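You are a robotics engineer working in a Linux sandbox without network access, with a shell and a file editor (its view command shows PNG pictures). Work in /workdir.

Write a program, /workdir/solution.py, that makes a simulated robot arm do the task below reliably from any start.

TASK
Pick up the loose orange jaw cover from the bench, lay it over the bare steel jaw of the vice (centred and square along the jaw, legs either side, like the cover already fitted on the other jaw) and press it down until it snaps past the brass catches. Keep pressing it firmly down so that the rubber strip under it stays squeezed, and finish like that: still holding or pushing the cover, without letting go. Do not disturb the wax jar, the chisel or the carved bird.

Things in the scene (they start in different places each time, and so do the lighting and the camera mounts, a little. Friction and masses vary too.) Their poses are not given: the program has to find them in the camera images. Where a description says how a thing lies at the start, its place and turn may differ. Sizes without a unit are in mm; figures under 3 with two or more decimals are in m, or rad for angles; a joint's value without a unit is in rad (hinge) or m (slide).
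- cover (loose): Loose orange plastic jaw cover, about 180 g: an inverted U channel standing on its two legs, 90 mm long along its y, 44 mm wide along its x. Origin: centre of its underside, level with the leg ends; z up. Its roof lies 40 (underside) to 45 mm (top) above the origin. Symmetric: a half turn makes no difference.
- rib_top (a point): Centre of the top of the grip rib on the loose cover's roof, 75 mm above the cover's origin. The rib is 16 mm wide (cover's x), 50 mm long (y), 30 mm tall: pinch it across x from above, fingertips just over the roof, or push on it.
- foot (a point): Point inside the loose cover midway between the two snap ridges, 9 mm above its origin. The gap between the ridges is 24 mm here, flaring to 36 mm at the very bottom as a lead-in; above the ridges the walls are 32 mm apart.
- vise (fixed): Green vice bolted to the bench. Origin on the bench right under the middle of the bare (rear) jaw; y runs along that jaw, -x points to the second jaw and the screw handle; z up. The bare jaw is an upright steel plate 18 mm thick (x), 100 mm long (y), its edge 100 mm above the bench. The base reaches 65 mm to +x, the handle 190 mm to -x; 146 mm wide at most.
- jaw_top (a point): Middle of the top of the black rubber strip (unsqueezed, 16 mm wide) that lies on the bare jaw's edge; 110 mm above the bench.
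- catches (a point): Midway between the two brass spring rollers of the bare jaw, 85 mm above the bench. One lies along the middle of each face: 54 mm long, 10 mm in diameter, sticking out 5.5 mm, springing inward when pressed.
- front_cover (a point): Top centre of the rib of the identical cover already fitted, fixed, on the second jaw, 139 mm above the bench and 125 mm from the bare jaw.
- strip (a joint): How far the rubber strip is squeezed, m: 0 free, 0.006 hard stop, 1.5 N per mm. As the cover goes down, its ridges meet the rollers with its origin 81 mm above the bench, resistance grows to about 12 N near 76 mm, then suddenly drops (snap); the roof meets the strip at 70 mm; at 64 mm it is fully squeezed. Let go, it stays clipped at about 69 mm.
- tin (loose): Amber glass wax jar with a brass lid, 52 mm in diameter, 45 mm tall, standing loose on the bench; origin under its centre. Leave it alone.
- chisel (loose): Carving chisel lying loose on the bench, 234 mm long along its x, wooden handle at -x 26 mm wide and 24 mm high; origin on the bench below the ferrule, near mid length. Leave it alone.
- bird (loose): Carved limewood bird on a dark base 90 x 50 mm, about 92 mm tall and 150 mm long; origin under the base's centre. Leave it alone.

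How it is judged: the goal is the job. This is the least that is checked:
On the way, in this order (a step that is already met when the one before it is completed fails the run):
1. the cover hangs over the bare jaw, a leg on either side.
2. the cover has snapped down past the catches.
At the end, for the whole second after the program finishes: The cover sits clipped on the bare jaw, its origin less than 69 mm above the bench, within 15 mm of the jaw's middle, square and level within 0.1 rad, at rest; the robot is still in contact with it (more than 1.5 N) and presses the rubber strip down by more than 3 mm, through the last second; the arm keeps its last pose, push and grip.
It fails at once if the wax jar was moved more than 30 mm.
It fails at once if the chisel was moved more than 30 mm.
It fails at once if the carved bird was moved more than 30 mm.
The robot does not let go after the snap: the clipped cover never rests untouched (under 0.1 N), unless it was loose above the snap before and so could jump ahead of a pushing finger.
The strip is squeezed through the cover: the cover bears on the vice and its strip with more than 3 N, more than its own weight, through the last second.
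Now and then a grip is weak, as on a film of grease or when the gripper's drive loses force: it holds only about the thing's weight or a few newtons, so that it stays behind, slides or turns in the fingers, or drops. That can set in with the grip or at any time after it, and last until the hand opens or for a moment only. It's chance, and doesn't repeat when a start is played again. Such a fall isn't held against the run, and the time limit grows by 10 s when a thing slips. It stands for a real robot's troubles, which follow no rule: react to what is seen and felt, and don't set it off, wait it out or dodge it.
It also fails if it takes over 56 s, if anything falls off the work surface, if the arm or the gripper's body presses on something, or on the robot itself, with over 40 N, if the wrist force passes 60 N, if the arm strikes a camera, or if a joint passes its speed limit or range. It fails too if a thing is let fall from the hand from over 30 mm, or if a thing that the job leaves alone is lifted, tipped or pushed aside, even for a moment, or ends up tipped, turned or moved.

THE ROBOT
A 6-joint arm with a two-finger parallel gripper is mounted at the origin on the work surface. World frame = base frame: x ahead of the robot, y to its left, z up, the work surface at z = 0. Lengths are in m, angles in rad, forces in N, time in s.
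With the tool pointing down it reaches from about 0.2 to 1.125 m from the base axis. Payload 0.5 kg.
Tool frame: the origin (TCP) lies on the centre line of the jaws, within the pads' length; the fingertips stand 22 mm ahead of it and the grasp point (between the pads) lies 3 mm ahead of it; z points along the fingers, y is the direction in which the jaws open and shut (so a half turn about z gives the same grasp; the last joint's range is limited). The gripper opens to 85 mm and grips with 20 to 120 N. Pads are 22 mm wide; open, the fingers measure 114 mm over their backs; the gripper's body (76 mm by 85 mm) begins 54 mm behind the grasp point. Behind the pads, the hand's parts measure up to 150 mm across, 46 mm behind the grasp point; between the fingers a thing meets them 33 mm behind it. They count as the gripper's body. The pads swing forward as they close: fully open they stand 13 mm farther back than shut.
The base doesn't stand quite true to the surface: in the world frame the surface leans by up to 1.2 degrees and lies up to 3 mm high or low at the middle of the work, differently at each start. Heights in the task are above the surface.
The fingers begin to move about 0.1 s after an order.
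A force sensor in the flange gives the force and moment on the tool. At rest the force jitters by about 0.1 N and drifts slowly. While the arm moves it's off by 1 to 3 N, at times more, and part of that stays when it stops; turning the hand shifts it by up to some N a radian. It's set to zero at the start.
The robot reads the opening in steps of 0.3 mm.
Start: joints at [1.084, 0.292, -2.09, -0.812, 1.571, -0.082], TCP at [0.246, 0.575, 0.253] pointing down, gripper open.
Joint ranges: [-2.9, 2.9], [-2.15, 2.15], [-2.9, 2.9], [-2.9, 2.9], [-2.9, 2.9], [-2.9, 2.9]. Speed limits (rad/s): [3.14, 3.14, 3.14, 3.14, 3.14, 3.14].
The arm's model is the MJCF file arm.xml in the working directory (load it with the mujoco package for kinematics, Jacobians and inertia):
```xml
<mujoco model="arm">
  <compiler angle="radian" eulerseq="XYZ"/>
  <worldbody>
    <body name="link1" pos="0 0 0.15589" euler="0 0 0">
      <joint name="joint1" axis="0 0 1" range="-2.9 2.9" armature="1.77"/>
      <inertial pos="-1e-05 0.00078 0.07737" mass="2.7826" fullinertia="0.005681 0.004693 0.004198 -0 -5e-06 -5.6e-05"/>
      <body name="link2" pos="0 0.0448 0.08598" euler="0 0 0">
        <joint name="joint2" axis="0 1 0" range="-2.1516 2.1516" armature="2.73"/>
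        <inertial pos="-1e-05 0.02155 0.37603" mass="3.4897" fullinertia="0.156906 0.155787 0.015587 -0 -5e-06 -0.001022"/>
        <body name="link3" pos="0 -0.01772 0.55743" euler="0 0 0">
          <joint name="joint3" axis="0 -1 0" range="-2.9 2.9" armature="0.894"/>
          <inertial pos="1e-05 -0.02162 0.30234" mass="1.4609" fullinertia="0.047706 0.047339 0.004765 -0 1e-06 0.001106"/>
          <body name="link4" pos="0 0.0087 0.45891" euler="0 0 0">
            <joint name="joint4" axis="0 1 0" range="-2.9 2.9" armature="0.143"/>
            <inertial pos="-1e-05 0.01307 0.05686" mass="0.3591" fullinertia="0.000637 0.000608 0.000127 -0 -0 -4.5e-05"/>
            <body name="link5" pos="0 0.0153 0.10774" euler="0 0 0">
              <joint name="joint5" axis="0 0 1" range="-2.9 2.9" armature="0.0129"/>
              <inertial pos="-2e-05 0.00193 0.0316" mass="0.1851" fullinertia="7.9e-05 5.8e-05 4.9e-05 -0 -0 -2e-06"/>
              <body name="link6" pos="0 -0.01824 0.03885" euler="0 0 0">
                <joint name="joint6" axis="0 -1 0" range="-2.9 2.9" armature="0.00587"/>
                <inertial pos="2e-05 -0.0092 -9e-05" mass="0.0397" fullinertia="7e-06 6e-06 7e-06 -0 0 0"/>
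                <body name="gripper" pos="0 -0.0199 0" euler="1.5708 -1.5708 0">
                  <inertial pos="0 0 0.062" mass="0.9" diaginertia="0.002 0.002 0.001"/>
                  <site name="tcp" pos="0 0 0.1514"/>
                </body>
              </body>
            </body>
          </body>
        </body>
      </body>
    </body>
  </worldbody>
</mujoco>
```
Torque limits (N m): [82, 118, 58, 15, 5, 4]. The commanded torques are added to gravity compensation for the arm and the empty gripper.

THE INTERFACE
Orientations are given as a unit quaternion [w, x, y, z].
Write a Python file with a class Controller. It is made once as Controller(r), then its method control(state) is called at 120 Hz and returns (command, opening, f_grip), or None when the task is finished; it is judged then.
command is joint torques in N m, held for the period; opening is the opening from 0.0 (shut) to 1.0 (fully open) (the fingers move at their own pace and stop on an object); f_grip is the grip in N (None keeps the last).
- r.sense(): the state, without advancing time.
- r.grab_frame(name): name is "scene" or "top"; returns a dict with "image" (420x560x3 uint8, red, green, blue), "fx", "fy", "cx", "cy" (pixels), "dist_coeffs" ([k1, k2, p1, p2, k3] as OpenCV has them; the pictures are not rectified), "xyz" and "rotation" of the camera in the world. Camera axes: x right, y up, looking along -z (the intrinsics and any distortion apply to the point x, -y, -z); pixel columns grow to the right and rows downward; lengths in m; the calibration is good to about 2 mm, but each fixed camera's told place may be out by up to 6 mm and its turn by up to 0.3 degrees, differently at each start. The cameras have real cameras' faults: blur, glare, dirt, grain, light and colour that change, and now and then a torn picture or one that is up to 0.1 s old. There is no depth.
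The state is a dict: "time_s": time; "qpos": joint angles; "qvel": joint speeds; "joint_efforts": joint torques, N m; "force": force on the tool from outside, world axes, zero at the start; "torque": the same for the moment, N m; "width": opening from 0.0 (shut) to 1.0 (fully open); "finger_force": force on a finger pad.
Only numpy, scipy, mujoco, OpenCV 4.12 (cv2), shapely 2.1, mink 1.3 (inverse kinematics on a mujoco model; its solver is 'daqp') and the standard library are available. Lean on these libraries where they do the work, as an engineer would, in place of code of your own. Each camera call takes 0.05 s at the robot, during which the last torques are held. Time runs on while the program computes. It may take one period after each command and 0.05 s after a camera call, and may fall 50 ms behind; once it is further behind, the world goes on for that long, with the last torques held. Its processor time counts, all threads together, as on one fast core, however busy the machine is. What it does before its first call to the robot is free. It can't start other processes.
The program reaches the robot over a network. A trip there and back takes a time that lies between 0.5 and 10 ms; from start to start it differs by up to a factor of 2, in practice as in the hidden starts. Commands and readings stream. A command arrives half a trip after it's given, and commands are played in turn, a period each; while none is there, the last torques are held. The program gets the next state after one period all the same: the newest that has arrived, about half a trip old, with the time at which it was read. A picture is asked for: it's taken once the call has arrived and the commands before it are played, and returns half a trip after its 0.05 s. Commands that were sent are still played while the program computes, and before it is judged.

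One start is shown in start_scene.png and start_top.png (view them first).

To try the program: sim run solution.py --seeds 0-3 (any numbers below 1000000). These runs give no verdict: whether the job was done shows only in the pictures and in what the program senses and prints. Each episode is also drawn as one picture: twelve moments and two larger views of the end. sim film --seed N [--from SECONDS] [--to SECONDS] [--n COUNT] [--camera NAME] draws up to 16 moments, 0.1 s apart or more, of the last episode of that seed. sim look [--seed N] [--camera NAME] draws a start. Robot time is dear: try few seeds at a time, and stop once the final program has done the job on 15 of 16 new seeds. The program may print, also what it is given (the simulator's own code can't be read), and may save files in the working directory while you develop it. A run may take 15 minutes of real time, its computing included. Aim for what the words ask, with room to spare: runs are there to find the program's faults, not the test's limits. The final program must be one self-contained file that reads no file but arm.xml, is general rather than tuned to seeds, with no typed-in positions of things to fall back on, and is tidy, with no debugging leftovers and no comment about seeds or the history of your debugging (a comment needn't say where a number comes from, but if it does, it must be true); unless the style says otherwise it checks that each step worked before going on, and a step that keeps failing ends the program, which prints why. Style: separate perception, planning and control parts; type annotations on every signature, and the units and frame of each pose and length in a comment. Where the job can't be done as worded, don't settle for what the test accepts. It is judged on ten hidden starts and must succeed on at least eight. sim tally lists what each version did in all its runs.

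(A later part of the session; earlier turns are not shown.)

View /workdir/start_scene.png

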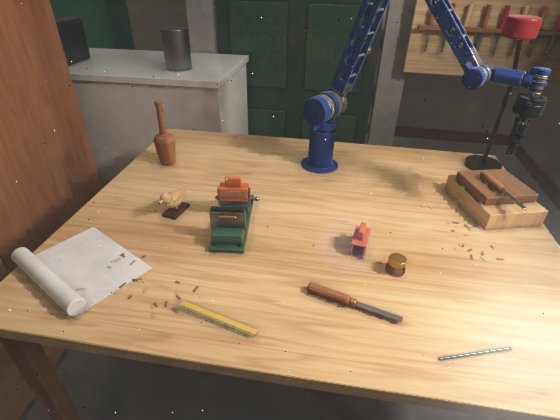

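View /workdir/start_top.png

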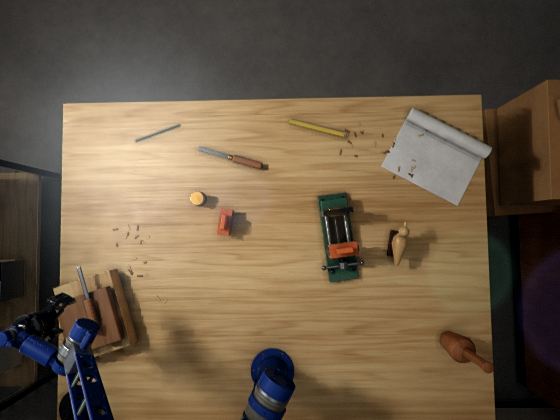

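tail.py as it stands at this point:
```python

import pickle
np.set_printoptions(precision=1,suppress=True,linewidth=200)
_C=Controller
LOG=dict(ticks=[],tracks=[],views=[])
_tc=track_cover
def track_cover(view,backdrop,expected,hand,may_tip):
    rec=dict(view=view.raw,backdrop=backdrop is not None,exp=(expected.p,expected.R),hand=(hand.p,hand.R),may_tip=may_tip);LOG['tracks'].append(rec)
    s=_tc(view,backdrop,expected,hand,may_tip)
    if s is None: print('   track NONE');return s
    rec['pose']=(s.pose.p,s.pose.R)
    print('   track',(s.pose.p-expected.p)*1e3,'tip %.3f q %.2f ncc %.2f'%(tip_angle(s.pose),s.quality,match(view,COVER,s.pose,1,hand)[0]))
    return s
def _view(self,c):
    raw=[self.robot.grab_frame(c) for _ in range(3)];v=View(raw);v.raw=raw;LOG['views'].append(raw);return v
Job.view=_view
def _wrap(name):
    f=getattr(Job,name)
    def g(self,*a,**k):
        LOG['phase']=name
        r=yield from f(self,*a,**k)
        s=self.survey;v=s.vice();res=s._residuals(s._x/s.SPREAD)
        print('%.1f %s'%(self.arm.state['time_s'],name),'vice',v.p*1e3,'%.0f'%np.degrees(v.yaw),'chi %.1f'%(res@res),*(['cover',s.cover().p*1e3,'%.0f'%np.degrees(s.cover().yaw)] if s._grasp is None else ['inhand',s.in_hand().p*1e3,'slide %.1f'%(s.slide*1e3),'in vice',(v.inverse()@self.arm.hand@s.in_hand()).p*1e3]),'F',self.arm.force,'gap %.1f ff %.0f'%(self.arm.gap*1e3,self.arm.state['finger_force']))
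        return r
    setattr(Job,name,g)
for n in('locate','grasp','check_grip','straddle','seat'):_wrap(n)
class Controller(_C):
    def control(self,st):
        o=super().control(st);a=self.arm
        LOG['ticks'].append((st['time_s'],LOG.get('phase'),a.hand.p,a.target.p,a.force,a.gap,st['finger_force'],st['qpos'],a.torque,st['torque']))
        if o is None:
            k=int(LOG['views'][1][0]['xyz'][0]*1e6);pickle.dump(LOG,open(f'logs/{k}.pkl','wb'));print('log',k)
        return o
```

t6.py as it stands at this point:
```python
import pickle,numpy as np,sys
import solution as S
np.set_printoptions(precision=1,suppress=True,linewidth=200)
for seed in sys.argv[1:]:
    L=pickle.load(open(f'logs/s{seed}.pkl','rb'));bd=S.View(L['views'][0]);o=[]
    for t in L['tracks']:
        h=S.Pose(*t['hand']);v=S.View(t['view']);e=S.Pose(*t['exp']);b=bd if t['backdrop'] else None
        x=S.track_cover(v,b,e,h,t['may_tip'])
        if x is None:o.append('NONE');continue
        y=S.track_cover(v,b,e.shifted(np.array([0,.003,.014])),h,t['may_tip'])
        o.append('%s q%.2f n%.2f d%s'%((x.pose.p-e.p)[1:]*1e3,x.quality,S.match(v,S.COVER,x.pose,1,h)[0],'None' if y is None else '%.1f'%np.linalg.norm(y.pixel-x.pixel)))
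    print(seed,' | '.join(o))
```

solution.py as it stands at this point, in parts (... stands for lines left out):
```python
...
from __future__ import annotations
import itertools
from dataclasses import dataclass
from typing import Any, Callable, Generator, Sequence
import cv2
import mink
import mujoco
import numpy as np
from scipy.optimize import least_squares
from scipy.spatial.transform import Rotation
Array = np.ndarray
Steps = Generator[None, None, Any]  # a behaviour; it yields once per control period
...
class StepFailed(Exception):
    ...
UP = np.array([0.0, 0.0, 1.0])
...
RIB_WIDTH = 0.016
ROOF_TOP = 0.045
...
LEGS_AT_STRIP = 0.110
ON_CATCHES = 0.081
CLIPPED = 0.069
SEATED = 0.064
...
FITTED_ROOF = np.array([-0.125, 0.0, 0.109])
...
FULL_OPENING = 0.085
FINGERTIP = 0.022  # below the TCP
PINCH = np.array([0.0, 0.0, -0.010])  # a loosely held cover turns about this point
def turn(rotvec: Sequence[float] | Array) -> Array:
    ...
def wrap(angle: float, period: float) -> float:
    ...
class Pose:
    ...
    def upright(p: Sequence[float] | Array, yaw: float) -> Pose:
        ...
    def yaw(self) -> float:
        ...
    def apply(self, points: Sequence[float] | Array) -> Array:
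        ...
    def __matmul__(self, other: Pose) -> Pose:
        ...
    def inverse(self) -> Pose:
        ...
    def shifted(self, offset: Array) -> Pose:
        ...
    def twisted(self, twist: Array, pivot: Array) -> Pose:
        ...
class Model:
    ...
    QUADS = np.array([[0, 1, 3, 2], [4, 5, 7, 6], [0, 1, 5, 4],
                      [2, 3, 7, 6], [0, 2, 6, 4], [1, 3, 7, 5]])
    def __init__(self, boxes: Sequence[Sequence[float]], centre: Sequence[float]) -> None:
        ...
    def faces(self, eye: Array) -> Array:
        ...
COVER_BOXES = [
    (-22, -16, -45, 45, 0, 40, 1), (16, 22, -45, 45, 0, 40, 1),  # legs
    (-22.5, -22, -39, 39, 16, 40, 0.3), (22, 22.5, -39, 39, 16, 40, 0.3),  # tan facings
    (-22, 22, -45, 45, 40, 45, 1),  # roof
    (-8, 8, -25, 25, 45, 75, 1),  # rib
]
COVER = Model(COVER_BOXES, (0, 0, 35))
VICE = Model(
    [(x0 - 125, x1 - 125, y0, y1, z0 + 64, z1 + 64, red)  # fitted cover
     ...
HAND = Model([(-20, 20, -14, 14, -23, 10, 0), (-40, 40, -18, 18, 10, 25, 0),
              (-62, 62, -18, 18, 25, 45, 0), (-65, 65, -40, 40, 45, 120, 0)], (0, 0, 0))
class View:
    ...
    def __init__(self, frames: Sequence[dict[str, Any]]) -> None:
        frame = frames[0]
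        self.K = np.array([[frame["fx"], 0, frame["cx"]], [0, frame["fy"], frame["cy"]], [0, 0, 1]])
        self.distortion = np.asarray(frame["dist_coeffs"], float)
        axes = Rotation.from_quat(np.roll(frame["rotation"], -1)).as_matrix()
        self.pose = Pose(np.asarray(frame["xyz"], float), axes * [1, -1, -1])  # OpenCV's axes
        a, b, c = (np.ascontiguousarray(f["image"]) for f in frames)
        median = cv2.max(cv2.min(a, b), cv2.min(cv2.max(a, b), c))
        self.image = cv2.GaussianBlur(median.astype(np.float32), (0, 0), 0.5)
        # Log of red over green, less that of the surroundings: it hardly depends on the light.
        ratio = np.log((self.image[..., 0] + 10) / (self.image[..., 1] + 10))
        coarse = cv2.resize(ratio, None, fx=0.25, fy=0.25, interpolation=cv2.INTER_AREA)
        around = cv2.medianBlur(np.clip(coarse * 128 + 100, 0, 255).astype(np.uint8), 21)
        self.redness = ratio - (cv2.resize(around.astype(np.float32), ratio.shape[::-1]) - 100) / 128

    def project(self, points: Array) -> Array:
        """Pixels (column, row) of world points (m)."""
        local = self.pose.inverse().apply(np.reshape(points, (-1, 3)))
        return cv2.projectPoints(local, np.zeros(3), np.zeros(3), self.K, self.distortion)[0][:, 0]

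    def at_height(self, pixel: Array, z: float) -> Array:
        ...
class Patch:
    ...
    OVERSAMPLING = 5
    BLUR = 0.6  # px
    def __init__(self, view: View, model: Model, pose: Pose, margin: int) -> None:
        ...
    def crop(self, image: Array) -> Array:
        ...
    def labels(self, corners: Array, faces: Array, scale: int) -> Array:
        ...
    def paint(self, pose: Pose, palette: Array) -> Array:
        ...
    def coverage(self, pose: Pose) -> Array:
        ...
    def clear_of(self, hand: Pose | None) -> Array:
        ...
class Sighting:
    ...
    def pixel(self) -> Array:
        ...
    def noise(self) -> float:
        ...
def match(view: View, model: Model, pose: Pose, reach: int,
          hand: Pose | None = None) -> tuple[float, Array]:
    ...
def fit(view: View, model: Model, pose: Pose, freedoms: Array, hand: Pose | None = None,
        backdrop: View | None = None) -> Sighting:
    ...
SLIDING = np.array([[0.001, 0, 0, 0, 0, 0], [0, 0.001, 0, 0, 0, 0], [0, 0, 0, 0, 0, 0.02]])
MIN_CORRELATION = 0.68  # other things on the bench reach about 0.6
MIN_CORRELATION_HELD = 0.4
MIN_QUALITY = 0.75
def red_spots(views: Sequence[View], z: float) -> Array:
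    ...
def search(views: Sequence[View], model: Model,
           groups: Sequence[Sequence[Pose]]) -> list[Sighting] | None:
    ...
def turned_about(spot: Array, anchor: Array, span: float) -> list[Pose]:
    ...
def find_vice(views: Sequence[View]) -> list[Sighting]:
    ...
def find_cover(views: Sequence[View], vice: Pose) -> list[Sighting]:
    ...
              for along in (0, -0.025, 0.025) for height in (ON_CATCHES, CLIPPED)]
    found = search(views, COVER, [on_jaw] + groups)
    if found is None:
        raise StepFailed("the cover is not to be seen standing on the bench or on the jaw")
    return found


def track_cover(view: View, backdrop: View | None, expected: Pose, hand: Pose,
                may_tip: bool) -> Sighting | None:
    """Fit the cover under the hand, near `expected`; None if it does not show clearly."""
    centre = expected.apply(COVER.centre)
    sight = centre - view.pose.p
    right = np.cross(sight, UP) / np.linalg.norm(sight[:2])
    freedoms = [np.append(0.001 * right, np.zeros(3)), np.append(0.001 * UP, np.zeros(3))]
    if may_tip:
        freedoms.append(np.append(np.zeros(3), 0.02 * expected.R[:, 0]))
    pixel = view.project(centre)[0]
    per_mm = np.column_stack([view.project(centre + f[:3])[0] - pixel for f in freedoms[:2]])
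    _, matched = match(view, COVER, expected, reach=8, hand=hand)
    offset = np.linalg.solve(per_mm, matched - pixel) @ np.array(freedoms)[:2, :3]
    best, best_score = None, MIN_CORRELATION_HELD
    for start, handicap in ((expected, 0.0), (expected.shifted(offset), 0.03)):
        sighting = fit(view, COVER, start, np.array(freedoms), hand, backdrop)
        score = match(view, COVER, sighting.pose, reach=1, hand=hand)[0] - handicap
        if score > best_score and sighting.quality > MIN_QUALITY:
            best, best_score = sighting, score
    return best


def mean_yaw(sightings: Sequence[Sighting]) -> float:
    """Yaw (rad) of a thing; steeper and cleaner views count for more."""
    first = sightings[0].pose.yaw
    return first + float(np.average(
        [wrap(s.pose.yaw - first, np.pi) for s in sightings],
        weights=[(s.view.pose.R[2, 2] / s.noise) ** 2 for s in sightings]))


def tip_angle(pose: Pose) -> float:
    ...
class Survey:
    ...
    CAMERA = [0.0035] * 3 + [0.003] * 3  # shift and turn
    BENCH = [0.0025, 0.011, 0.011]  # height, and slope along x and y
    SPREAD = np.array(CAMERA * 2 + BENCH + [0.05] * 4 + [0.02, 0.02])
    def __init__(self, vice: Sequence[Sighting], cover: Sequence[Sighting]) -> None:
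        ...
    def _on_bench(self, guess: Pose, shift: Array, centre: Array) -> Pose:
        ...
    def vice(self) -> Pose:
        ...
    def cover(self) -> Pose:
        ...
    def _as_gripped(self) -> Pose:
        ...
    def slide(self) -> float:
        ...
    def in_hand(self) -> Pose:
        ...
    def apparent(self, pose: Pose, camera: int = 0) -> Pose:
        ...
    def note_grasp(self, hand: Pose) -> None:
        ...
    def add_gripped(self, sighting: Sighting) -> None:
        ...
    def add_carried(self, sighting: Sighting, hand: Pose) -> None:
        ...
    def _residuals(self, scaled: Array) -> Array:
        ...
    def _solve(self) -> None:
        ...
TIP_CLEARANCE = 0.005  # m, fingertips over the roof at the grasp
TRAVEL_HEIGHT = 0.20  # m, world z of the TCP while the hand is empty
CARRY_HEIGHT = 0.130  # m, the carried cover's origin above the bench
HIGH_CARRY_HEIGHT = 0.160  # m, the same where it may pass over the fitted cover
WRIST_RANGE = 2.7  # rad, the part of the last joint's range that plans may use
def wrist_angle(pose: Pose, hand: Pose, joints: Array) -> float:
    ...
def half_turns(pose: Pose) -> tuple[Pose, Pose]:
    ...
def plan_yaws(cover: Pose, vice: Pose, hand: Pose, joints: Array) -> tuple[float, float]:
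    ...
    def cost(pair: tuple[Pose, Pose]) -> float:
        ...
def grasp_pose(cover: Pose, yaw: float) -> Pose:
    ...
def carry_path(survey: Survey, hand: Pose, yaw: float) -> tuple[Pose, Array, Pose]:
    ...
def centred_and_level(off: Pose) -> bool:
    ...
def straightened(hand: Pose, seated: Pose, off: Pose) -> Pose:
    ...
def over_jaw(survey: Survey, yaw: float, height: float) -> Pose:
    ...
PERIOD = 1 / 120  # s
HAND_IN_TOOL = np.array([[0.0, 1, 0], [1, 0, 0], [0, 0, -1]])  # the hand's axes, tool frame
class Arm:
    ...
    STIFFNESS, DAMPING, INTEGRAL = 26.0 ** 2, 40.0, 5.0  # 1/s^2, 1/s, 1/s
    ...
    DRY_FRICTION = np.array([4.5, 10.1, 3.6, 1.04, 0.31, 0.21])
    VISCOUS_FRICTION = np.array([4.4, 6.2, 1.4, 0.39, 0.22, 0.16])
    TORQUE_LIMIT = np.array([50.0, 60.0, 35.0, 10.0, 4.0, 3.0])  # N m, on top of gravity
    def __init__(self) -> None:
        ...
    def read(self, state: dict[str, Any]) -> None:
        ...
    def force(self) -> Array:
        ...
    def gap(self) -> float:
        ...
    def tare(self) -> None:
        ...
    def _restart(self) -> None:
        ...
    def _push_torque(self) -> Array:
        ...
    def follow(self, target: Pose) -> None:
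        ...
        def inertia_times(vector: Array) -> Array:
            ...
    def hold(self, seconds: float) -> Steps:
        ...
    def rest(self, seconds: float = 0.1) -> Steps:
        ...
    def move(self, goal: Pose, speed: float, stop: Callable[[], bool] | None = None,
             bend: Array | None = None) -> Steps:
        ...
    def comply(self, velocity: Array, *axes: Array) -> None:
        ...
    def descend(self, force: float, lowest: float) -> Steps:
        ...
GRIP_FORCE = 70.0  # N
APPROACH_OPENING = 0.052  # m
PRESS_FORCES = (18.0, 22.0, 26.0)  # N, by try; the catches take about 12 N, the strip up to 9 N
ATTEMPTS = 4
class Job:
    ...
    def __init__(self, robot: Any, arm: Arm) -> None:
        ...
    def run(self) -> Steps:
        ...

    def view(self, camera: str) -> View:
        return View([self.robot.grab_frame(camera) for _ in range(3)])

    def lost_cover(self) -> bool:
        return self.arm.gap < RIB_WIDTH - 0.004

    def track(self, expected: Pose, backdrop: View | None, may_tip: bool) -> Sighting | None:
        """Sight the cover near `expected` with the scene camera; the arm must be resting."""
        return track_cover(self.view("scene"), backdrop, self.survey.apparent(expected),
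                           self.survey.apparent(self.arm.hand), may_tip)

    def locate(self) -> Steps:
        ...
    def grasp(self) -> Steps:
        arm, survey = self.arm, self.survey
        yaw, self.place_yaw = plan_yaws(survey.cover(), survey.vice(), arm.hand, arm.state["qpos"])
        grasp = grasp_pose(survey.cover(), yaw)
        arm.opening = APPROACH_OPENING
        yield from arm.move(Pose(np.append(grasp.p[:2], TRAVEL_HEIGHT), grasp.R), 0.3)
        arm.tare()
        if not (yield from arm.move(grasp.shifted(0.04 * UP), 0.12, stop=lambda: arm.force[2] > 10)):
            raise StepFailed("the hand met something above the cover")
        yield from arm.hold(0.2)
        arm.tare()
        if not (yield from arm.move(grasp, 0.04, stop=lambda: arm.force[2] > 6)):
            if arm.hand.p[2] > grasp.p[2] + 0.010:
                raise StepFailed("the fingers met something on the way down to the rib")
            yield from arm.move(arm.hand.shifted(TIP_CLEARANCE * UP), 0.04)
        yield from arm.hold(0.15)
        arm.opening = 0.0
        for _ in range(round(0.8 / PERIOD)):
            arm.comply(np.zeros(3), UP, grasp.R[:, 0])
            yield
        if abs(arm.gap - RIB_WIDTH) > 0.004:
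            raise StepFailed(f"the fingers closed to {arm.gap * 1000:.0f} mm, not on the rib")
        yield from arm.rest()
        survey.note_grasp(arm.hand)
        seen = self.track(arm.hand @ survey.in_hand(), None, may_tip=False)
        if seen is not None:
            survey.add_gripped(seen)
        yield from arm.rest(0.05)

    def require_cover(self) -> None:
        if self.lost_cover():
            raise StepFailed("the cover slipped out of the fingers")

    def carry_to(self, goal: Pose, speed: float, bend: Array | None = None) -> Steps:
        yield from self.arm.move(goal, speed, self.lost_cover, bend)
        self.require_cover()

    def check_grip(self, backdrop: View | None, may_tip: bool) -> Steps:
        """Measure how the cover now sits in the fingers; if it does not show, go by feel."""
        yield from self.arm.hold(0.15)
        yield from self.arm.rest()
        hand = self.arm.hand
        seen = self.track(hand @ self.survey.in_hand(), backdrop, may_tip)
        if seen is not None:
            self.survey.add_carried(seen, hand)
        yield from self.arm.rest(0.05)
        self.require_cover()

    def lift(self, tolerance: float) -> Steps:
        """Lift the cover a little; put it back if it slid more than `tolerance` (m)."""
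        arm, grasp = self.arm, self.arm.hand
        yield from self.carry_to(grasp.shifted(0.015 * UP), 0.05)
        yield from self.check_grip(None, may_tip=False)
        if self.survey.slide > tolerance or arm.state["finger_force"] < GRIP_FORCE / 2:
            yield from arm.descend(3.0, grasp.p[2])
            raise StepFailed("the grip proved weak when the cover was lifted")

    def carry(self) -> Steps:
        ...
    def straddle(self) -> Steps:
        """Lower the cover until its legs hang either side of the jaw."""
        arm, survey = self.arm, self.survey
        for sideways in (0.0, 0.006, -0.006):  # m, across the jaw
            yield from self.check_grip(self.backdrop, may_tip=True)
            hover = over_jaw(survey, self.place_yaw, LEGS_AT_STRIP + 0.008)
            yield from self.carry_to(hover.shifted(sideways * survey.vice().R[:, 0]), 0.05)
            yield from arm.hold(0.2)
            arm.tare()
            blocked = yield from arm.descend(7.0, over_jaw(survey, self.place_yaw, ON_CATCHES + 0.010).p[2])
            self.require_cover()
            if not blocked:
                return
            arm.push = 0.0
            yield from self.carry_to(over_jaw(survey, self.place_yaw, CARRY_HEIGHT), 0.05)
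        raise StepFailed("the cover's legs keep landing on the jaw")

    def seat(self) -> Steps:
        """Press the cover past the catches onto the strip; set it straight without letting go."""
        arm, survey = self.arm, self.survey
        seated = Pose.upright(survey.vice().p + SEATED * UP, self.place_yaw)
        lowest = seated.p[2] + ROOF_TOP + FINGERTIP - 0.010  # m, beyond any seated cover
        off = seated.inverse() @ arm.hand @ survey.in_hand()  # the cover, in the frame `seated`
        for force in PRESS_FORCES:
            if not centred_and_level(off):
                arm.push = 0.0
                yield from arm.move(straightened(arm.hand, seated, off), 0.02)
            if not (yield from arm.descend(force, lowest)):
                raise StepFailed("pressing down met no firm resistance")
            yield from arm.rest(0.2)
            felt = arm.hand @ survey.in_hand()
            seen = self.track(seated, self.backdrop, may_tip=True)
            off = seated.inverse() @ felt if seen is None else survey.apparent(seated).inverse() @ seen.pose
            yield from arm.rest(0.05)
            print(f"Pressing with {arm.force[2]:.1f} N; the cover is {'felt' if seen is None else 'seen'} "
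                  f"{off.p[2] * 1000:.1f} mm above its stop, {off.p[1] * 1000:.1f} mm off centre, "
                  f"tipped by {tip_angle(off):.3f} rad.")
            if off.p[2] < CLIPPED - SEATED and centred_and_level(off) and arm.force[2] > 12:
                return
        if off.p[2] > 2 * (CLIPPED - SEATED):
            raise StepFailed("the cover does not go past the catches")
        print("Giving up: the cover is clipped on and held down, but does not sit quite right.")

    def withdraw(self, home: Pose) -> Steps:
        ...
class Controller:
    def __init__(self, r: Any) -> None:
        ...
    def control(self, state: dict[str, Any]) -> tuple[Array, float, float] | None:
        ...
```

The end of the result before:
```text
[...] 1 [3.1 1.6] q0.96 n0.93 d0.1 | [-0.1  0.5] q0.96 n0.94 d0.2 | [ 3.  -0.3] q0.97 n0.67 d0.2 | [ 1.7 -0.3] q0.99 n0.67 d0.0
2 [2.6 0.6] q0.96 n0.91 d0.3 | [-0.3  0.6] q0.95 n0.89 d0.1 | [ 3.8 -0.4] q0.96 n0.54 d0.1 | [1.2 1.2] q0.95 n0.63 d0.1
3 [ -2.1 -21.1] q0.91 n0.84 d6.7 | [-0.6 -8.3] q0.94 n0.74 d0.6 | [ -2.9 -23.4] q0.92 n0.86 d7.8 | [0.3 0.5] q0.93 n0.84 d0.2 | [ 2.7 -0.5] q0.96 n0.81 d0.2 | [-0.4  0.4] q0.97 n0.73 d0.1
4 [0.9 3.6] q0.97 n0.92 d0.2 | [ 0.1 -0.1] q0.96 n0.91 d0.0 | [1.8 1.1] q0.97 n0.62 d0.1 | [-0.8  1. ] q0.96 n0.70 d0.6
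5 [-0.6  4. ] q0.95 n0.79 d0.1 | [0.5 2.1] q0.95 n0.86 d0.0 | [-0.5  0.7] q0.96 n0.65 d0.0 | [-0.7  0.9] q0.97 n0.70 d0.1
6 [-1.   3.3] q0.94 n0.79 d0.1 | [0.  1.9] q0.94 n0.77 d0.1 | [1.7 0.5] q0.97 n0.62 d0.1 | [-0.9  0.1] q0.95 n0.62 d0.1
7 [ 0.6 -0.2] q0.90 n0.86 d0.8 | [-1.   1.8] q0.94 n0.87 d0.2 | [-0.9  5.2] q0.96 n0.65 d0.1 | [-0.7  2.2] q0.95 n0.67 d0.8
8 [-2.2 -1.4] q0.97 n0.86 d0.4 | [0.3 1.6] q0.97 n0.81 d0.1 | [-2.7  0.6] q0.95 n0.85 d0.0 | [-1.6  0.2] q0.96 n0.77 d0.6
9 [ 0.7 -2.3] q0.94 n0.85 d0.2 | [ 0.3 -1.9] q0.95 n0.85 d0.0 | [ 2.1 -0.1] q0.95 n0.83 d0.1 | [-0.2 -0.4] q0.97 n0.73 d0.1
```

```bash
cd /workdir; python - <<'E'
s=open('solution.py').read()
def rep(a,b):
    global s
    assert s.count(a)==1,a
    s=s.replace(a,b)
def between(a,b,new):
    global s
    i=s.index(a);j=s.index(b,i);s=s[:i]+new+s[j:]
between("        # Log of red over green","    def project",'''        # Red over green compared with the surroundings. Shadows on wood raise the ratio of the
        # two but not their difference, so the lesser measure is taken.
        coarse = cv2.medianBlur(cv2.resize(median, None, fx=0.25, fy=0.25, interpolation=cv2.INTER_AREA), 21)
        around = cv2.resize(coarse.astype(np.float32), median.shape[1::-1]) + 10
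        red, green = self.image[..., 0] + 10, self.image[..., 1] + 10
        ratio = np.log(red / green * around[..., 1] / around[..., 0])
        difference = (red - green - around[..., 0] + around[..., 1]) / around[..., 1]
        self.redness = np.minimum(ratio, 1.5 * difference)

''')
between("def track_cover(","def mean_yaw",'''def track_cover(view: View, backdrop: View | None, expected: Pose, hand: Pose,
                rises: Sequence[float], may_tip: bool) -> Sighting | None:
    """Fit the cover under the hand; None if it does not show clearly.

    It is looked for at `expected`, and at the heights `rises` (m) above that."""
    centre = expected.apply(COVER.centre)
    sight = centre - view.pose.p
    right = np.cross(sight, UP) / np.linalg.norm(sight[:2])
    freedoms = [np.append(0.001 * right, np.zeros(3)), np.append(0.001 * UP, np.zeros(3))]
    if may_tip:
        freedoms.append(np.append(np.zeros(3), 0.02 * expected.R[:, 0]))
    best, best_score = None, MIN_CORRELATION_HELD
    for rise in (0.0, *rises):
        sighting = fit(view, COVER, expected.shifted(rise * UP), np.array(freedoms), hand, backdrop)
        score = match(view, COVER, sighting.pose, reach=1, hand=hand)[0] - (0.03 if rise else 0.0)
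        if score > best_score and sighting.quality > MIN_QUALITY:
            best, best_score = sighting, score
    return best


''')
rep("def track(self, expected: Pose, backdrop: View | None, may_tip: bool) -> Sighting | None:","def track(self, expected: Pose, rises: Sequence[float], at_vice: bool) -> Sighting | None:")
rep("""track_cover(self.view("scene"), backdrop, self.survey.apparent(expected),
                           self.survey.apparent(self.arm.hand), may_tip)""","""track_cover(self.view("scene"), self.backdrop if at_vice else None,
                           self.survey.apparent(expected), self.survey.apparent(self.arm.hand),
                           rises, may_tip=at_vice)""")
rep("survey.in_hand(), None, may_tip=False)","survey.in_hand(), (), at_vice=False)")
rep("def check_grip(self, backdrop: View | None, may_tip: bool)","def check_grip(self, at_vice: bool)")
rep("self.survey.in_hand(), backdrop, may_tip)","self.survey.in_hand(), (-0.008, -0.015), at_vice)")
rep("check_grip(None, may_tip=False)","check_grip(at_vice=False)")
rep("check_grip(self.backdrop, may_tip=True)","check_grip(at_vice=True)")
rep("self.track(seated, self.backdrop, may_tip=True)","self.track(seated.shifted(off.p[1] * seated.R[:, 1]), (0.012,), at_vice=True)")
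rep("""            off = seated.inverse() @ felt if seen""","""            off = seated.inverse() @ felt if seen""")
rep("""            felt = arm.hand @ survey.in_hand()
""","""            off = seated.inverse() @ arm.hand @ survey.in_hand()
""")
rep("""            off = seated.inverse() @ felt if seen is None else survey.apparent(seated).inverse() @ seen.pose
""","""            if seen is not None:
                off = survey.apparent(seated).inverse() @ seen.pose
""")
open('solution.py','w').write(s)
t=open('tail.py').read().replace("hand,may_tip)","hand,rises,may_tip)");open('tail.py','w').write(t)
E
cat > t6.py <<'E'
import pickle,numpy as np,sys
import solution as S
np.set_printoptions(precision=1,suppress=True,linewidth=200)
for seed in sys.argv[1:]:
    L=pickle.load(open(f'logs/s{seed}.pkl','rb'));bd=S.View(L['views'][0]);o=[]
    for t in L['tracks']:
        h=S.Pose(*t['hand']);v=S.View(t['view']);e=S.Pose(*t['exp']);b=bd if t['backdrop'] else None
        R=(-.008,-.015);x=S.track_cover(v,b,e,h,R,t['may_tip'])
        if x is None:o.append('NONE');continue
        d=[]
        for sh in([0,.003,.014],[0,.008,0],[0,-.008,-.004]):
            y=S.track_cover(v,b,e.shifted(np.array(sh)),h,R if sh[2]>0 else(),t['may_tip']);d.append(99 if y is None else np.linalg.norm(y.pixel-x.pixel))
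        o.append('%s q%.2f n%.2f d%s'%((x.pose.p-e.p)[1:]*1e3,x.quality,S.match(v,S.COVER,x.pose,1,h)[0],np.array(d)))
    print(seed,' | '.join(o))
E
cat > t7.py <<'E'
from solution import *
import pickle,glob
np.set_printoptions(precision=2,suppress=True,linewidth=200)
for fn in sorted(glob.glob('data/s0*')):
    d=pickle.load(open(fn,'rb'));V=[View(d[c][:3]) for c in ('scene','top')]
    sc=lambda m,G:max(np.mean([match(v,m,g,7)[0] for v in V]) for g in G)
    vp=find_vice(V)[1].pose
    print(fn[5:9],np.array([sc(VICE,turned_about(s,FITTED_ROOF,2*np.pi)) for s in red_spots(V,.109)[:3]]),np.array([sc(COVER,turned_about(s,COVER.centre,np.pi)) for s in red_spots(V,.035) [:7] if np.linalg.norm((s-vp.apply(FITTED_ROOF))[:2])>.06]),'jaw %.2f'%sc(COVER,[Pose(vp.apply([0,a,.075]),vp.R) for a in(0,.025,-.025)]))
E
export OMP_NUM_THREADS=1; python t7.py > o7 & python t6.py 0 1 2 3 4 >o1 & python t6.py 5 6 7 8 9 > o2; wait; cat o1 o2 o7
```

```text
0 [-0.4  1.4] q0.95 n0.62 d[0.3 0.1 0.3] | [-0.3  1.4] q0.96 n0.83 d[0.1 0.1 0.1] | [0.7 1.8] q0.96 n0.55 d[0.  0.6 0. ] | [-0.4  2.8] q0.94 n0.65 d[0.2 0.3 0.7] | [-1.1  2.4] q0.94 n0.66 d[0.1 0.2 0.8]
1 [3.1 1.6] q0.96 n0.80 d[0.1 0.1 1.1] | [-0.1  0.5] q0.96 n0.78 d[0.2 0.1 0.2] | [ 3.  -0.3] q0.97 n0.65 d[0.2 0.2 0. ] | [ 1.7 -0.3] q0.99 n0.64 d[0.  0.2 0. ]
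2 [2.6 0.6] q0.96 n0.84 d[0.3 0.1 0. ] | [-0.3  0.6] q0.95 n0.87 d[0.1 0.  0. ] | [ 3.8 -0.4] q0.96 n0.60 d[0.1 0.2 0.1] | [1.2 1.2] q0.95 n0.70 d[0.1 0.7 0.2]
3 [-1.3  4. ] q0.93 n0.86 d[0.  0.  0.1] | [-0.8 -5.2] q0.94 n0.90 d[3.  0.3 0.2] | [-1.2  3.4] q0.93 n0.89 d[0.  0.  0.1] | [0.3 0.5] q0.93 n0.90 d[0.2 0.1 0.1] | [ 2.7 -0.5] q0.96 n0.65 d[0.2 0.2 0.1] | [-0.4  0.4] q0.97 n0.74 d[0.1 0.  0. ]
4 [0.9 3.6] q0.97 n0.71 d[0.2 0.  0.4] | [ 0.1 -0.1] q0.96 n0.79 d[0.  0.  0.1] | [1.8 1.1] q0.97 n0.62 d[0.1 0.1 0. ] | [-0.8  1. ] q0.96 n0.72 d[0.6 0.1 0. ]
5 [-0.6  4. ] q0.95 n0.81 d[0.1 0.  0. ] | [0.5 2.1] q0.95 n0.82 d[0. 0. 0.] | [-0.5  0.7] q0.96 n0.66 d[0.  0.  0.2] | [-0.7  0.9] q0.97 n0.69 d[0.  0.1 0. ]
6 [-1.   3.3] q0.94 n0.59 d[0.1 0.1 0.2] | [0.  1.9] q0.94 n0.67 d[0.1 0.1 0. ] | [1.7 0.5] q0.97 n0.51 d[0.1 0.1 0. ] | [-0.9  0.1] q0.95 n0.71 d[0.1 0.  0. ]
7 [ 0.6 -0.2] q0.90 n0.62 d[0.8 0.3 0.4] | [-1.   1.8] q0.94 n0.70 d[0.2 0.8 0.2] | [-0.9  5.2] q0.96 n0.53 d[0.1 0.5 0. ] | [-0.7  2.2] q0.95 n0.71 d[0.8 0.8 0.1]
8 [-2.2 -1.4] q0.97 n0.80 d[0.  0.  0.6] | [0.3 1.6] q0.97 n0.76 d[0.1 0.1 0. ] | [-2.7  0.6] q0.95 n0.81 d[0. 0. 0.] | [-1.6  0.2] q0.96 n0.70 d[0.6 0.  0.1]
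9 [ 0.7 -2.3] q0.94 n0.75 d[0.3 0.3 0.2] | [ 0.3 -1.9] q0.95 n0.77 d[0.  0.1 0. ] | [ 2.1 -0.1] q0.95 n0.78 d[0.1 0.1 0. ] | [-0.2 -0.4] q0.97 n0.72 d[0.  0.  0.1]
s000 [0.87 0.45 0.36] [0.81 0.51 0.47 0.81 0.31 0.25] jaw 0.08
s001 [0.91 0.36 0.21] [0.9  0.52 0.49 0.83 0.25] jaw 0.15
s002 [0.85 0.85 0.43] [0.86 0.48 0.47 0.48 0.44] jaw 0.06
s003 [0.92 0.46 0.29] [0.91 0.53 0.41 0.85 0.42 0.44] jaw 0.08
s004 [0.89 0.42 0.32] [0.79 0.51 0.45 0.87 0.17 0.42] jaw 0.06
s005 [0.92 0.47 0.44] [0.88 0.58 0.48 0.36 0.22] jaw 0.16
s006 [0.84 0.85 0.48] [0.74 0.71 0.46 0.3  0.85] jaw 0.09
s007 [0.91 0.87 0.49] [0.81 0.45 0.43 0.53 0.3  0.8 ] jaw 0.03
s008 [0.92 0.4  0.35] [0.89 0.62 0.5  0.86 0.55] jaw 0.09
s009 [0.93 0.33 0.29] [0.82 0.56 0.41 0.4  0.43 0.36] jaw 0.05
s010 [0.92 0.28 0.34] [0.84 0.53 0.36 0.52 0.4  0.35] jaw 0.03
s011 [0.86 0.82 0.36] [0.83 0.4  0.36 0.59 0.36 0.48] jaw 0.02
s012 [0.94 0.39 0.31] [0.84 0.45 0.32 0.46 0.84 0.53] jaw 0.06
s013 [0.94 0.36 0.34] [0.84 0.57 0.29 0.34 0.25 0.31] jaw 0.05
s014 [0.93 0.32 0.34] [0.88 0.61 0.42 0.39 0.31] jaw 0.01
s015 [0.9  0.4  0.37] [0.88 0.55 0.29 0.54 0.45 0.8 ] jaw 0.10
s016 [0.91 0.35 0.23] [0.86 0.6  0.31 0.47 0.86] jaw 0.02
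s017 [0.87 0.37 0.24] [0.89 0.61 0.52 0.46 0.38 0.44] jaw 0.10
s018 [0.89 0.34 0.47] [0.89 0.58 0.55 0.64 0.31 0.42] jaw 0.09
s019 [0.87 0.24 0.35] [0.82 0.54 0.5  0.48 0.47 0.4 ] jaw 0.04
```

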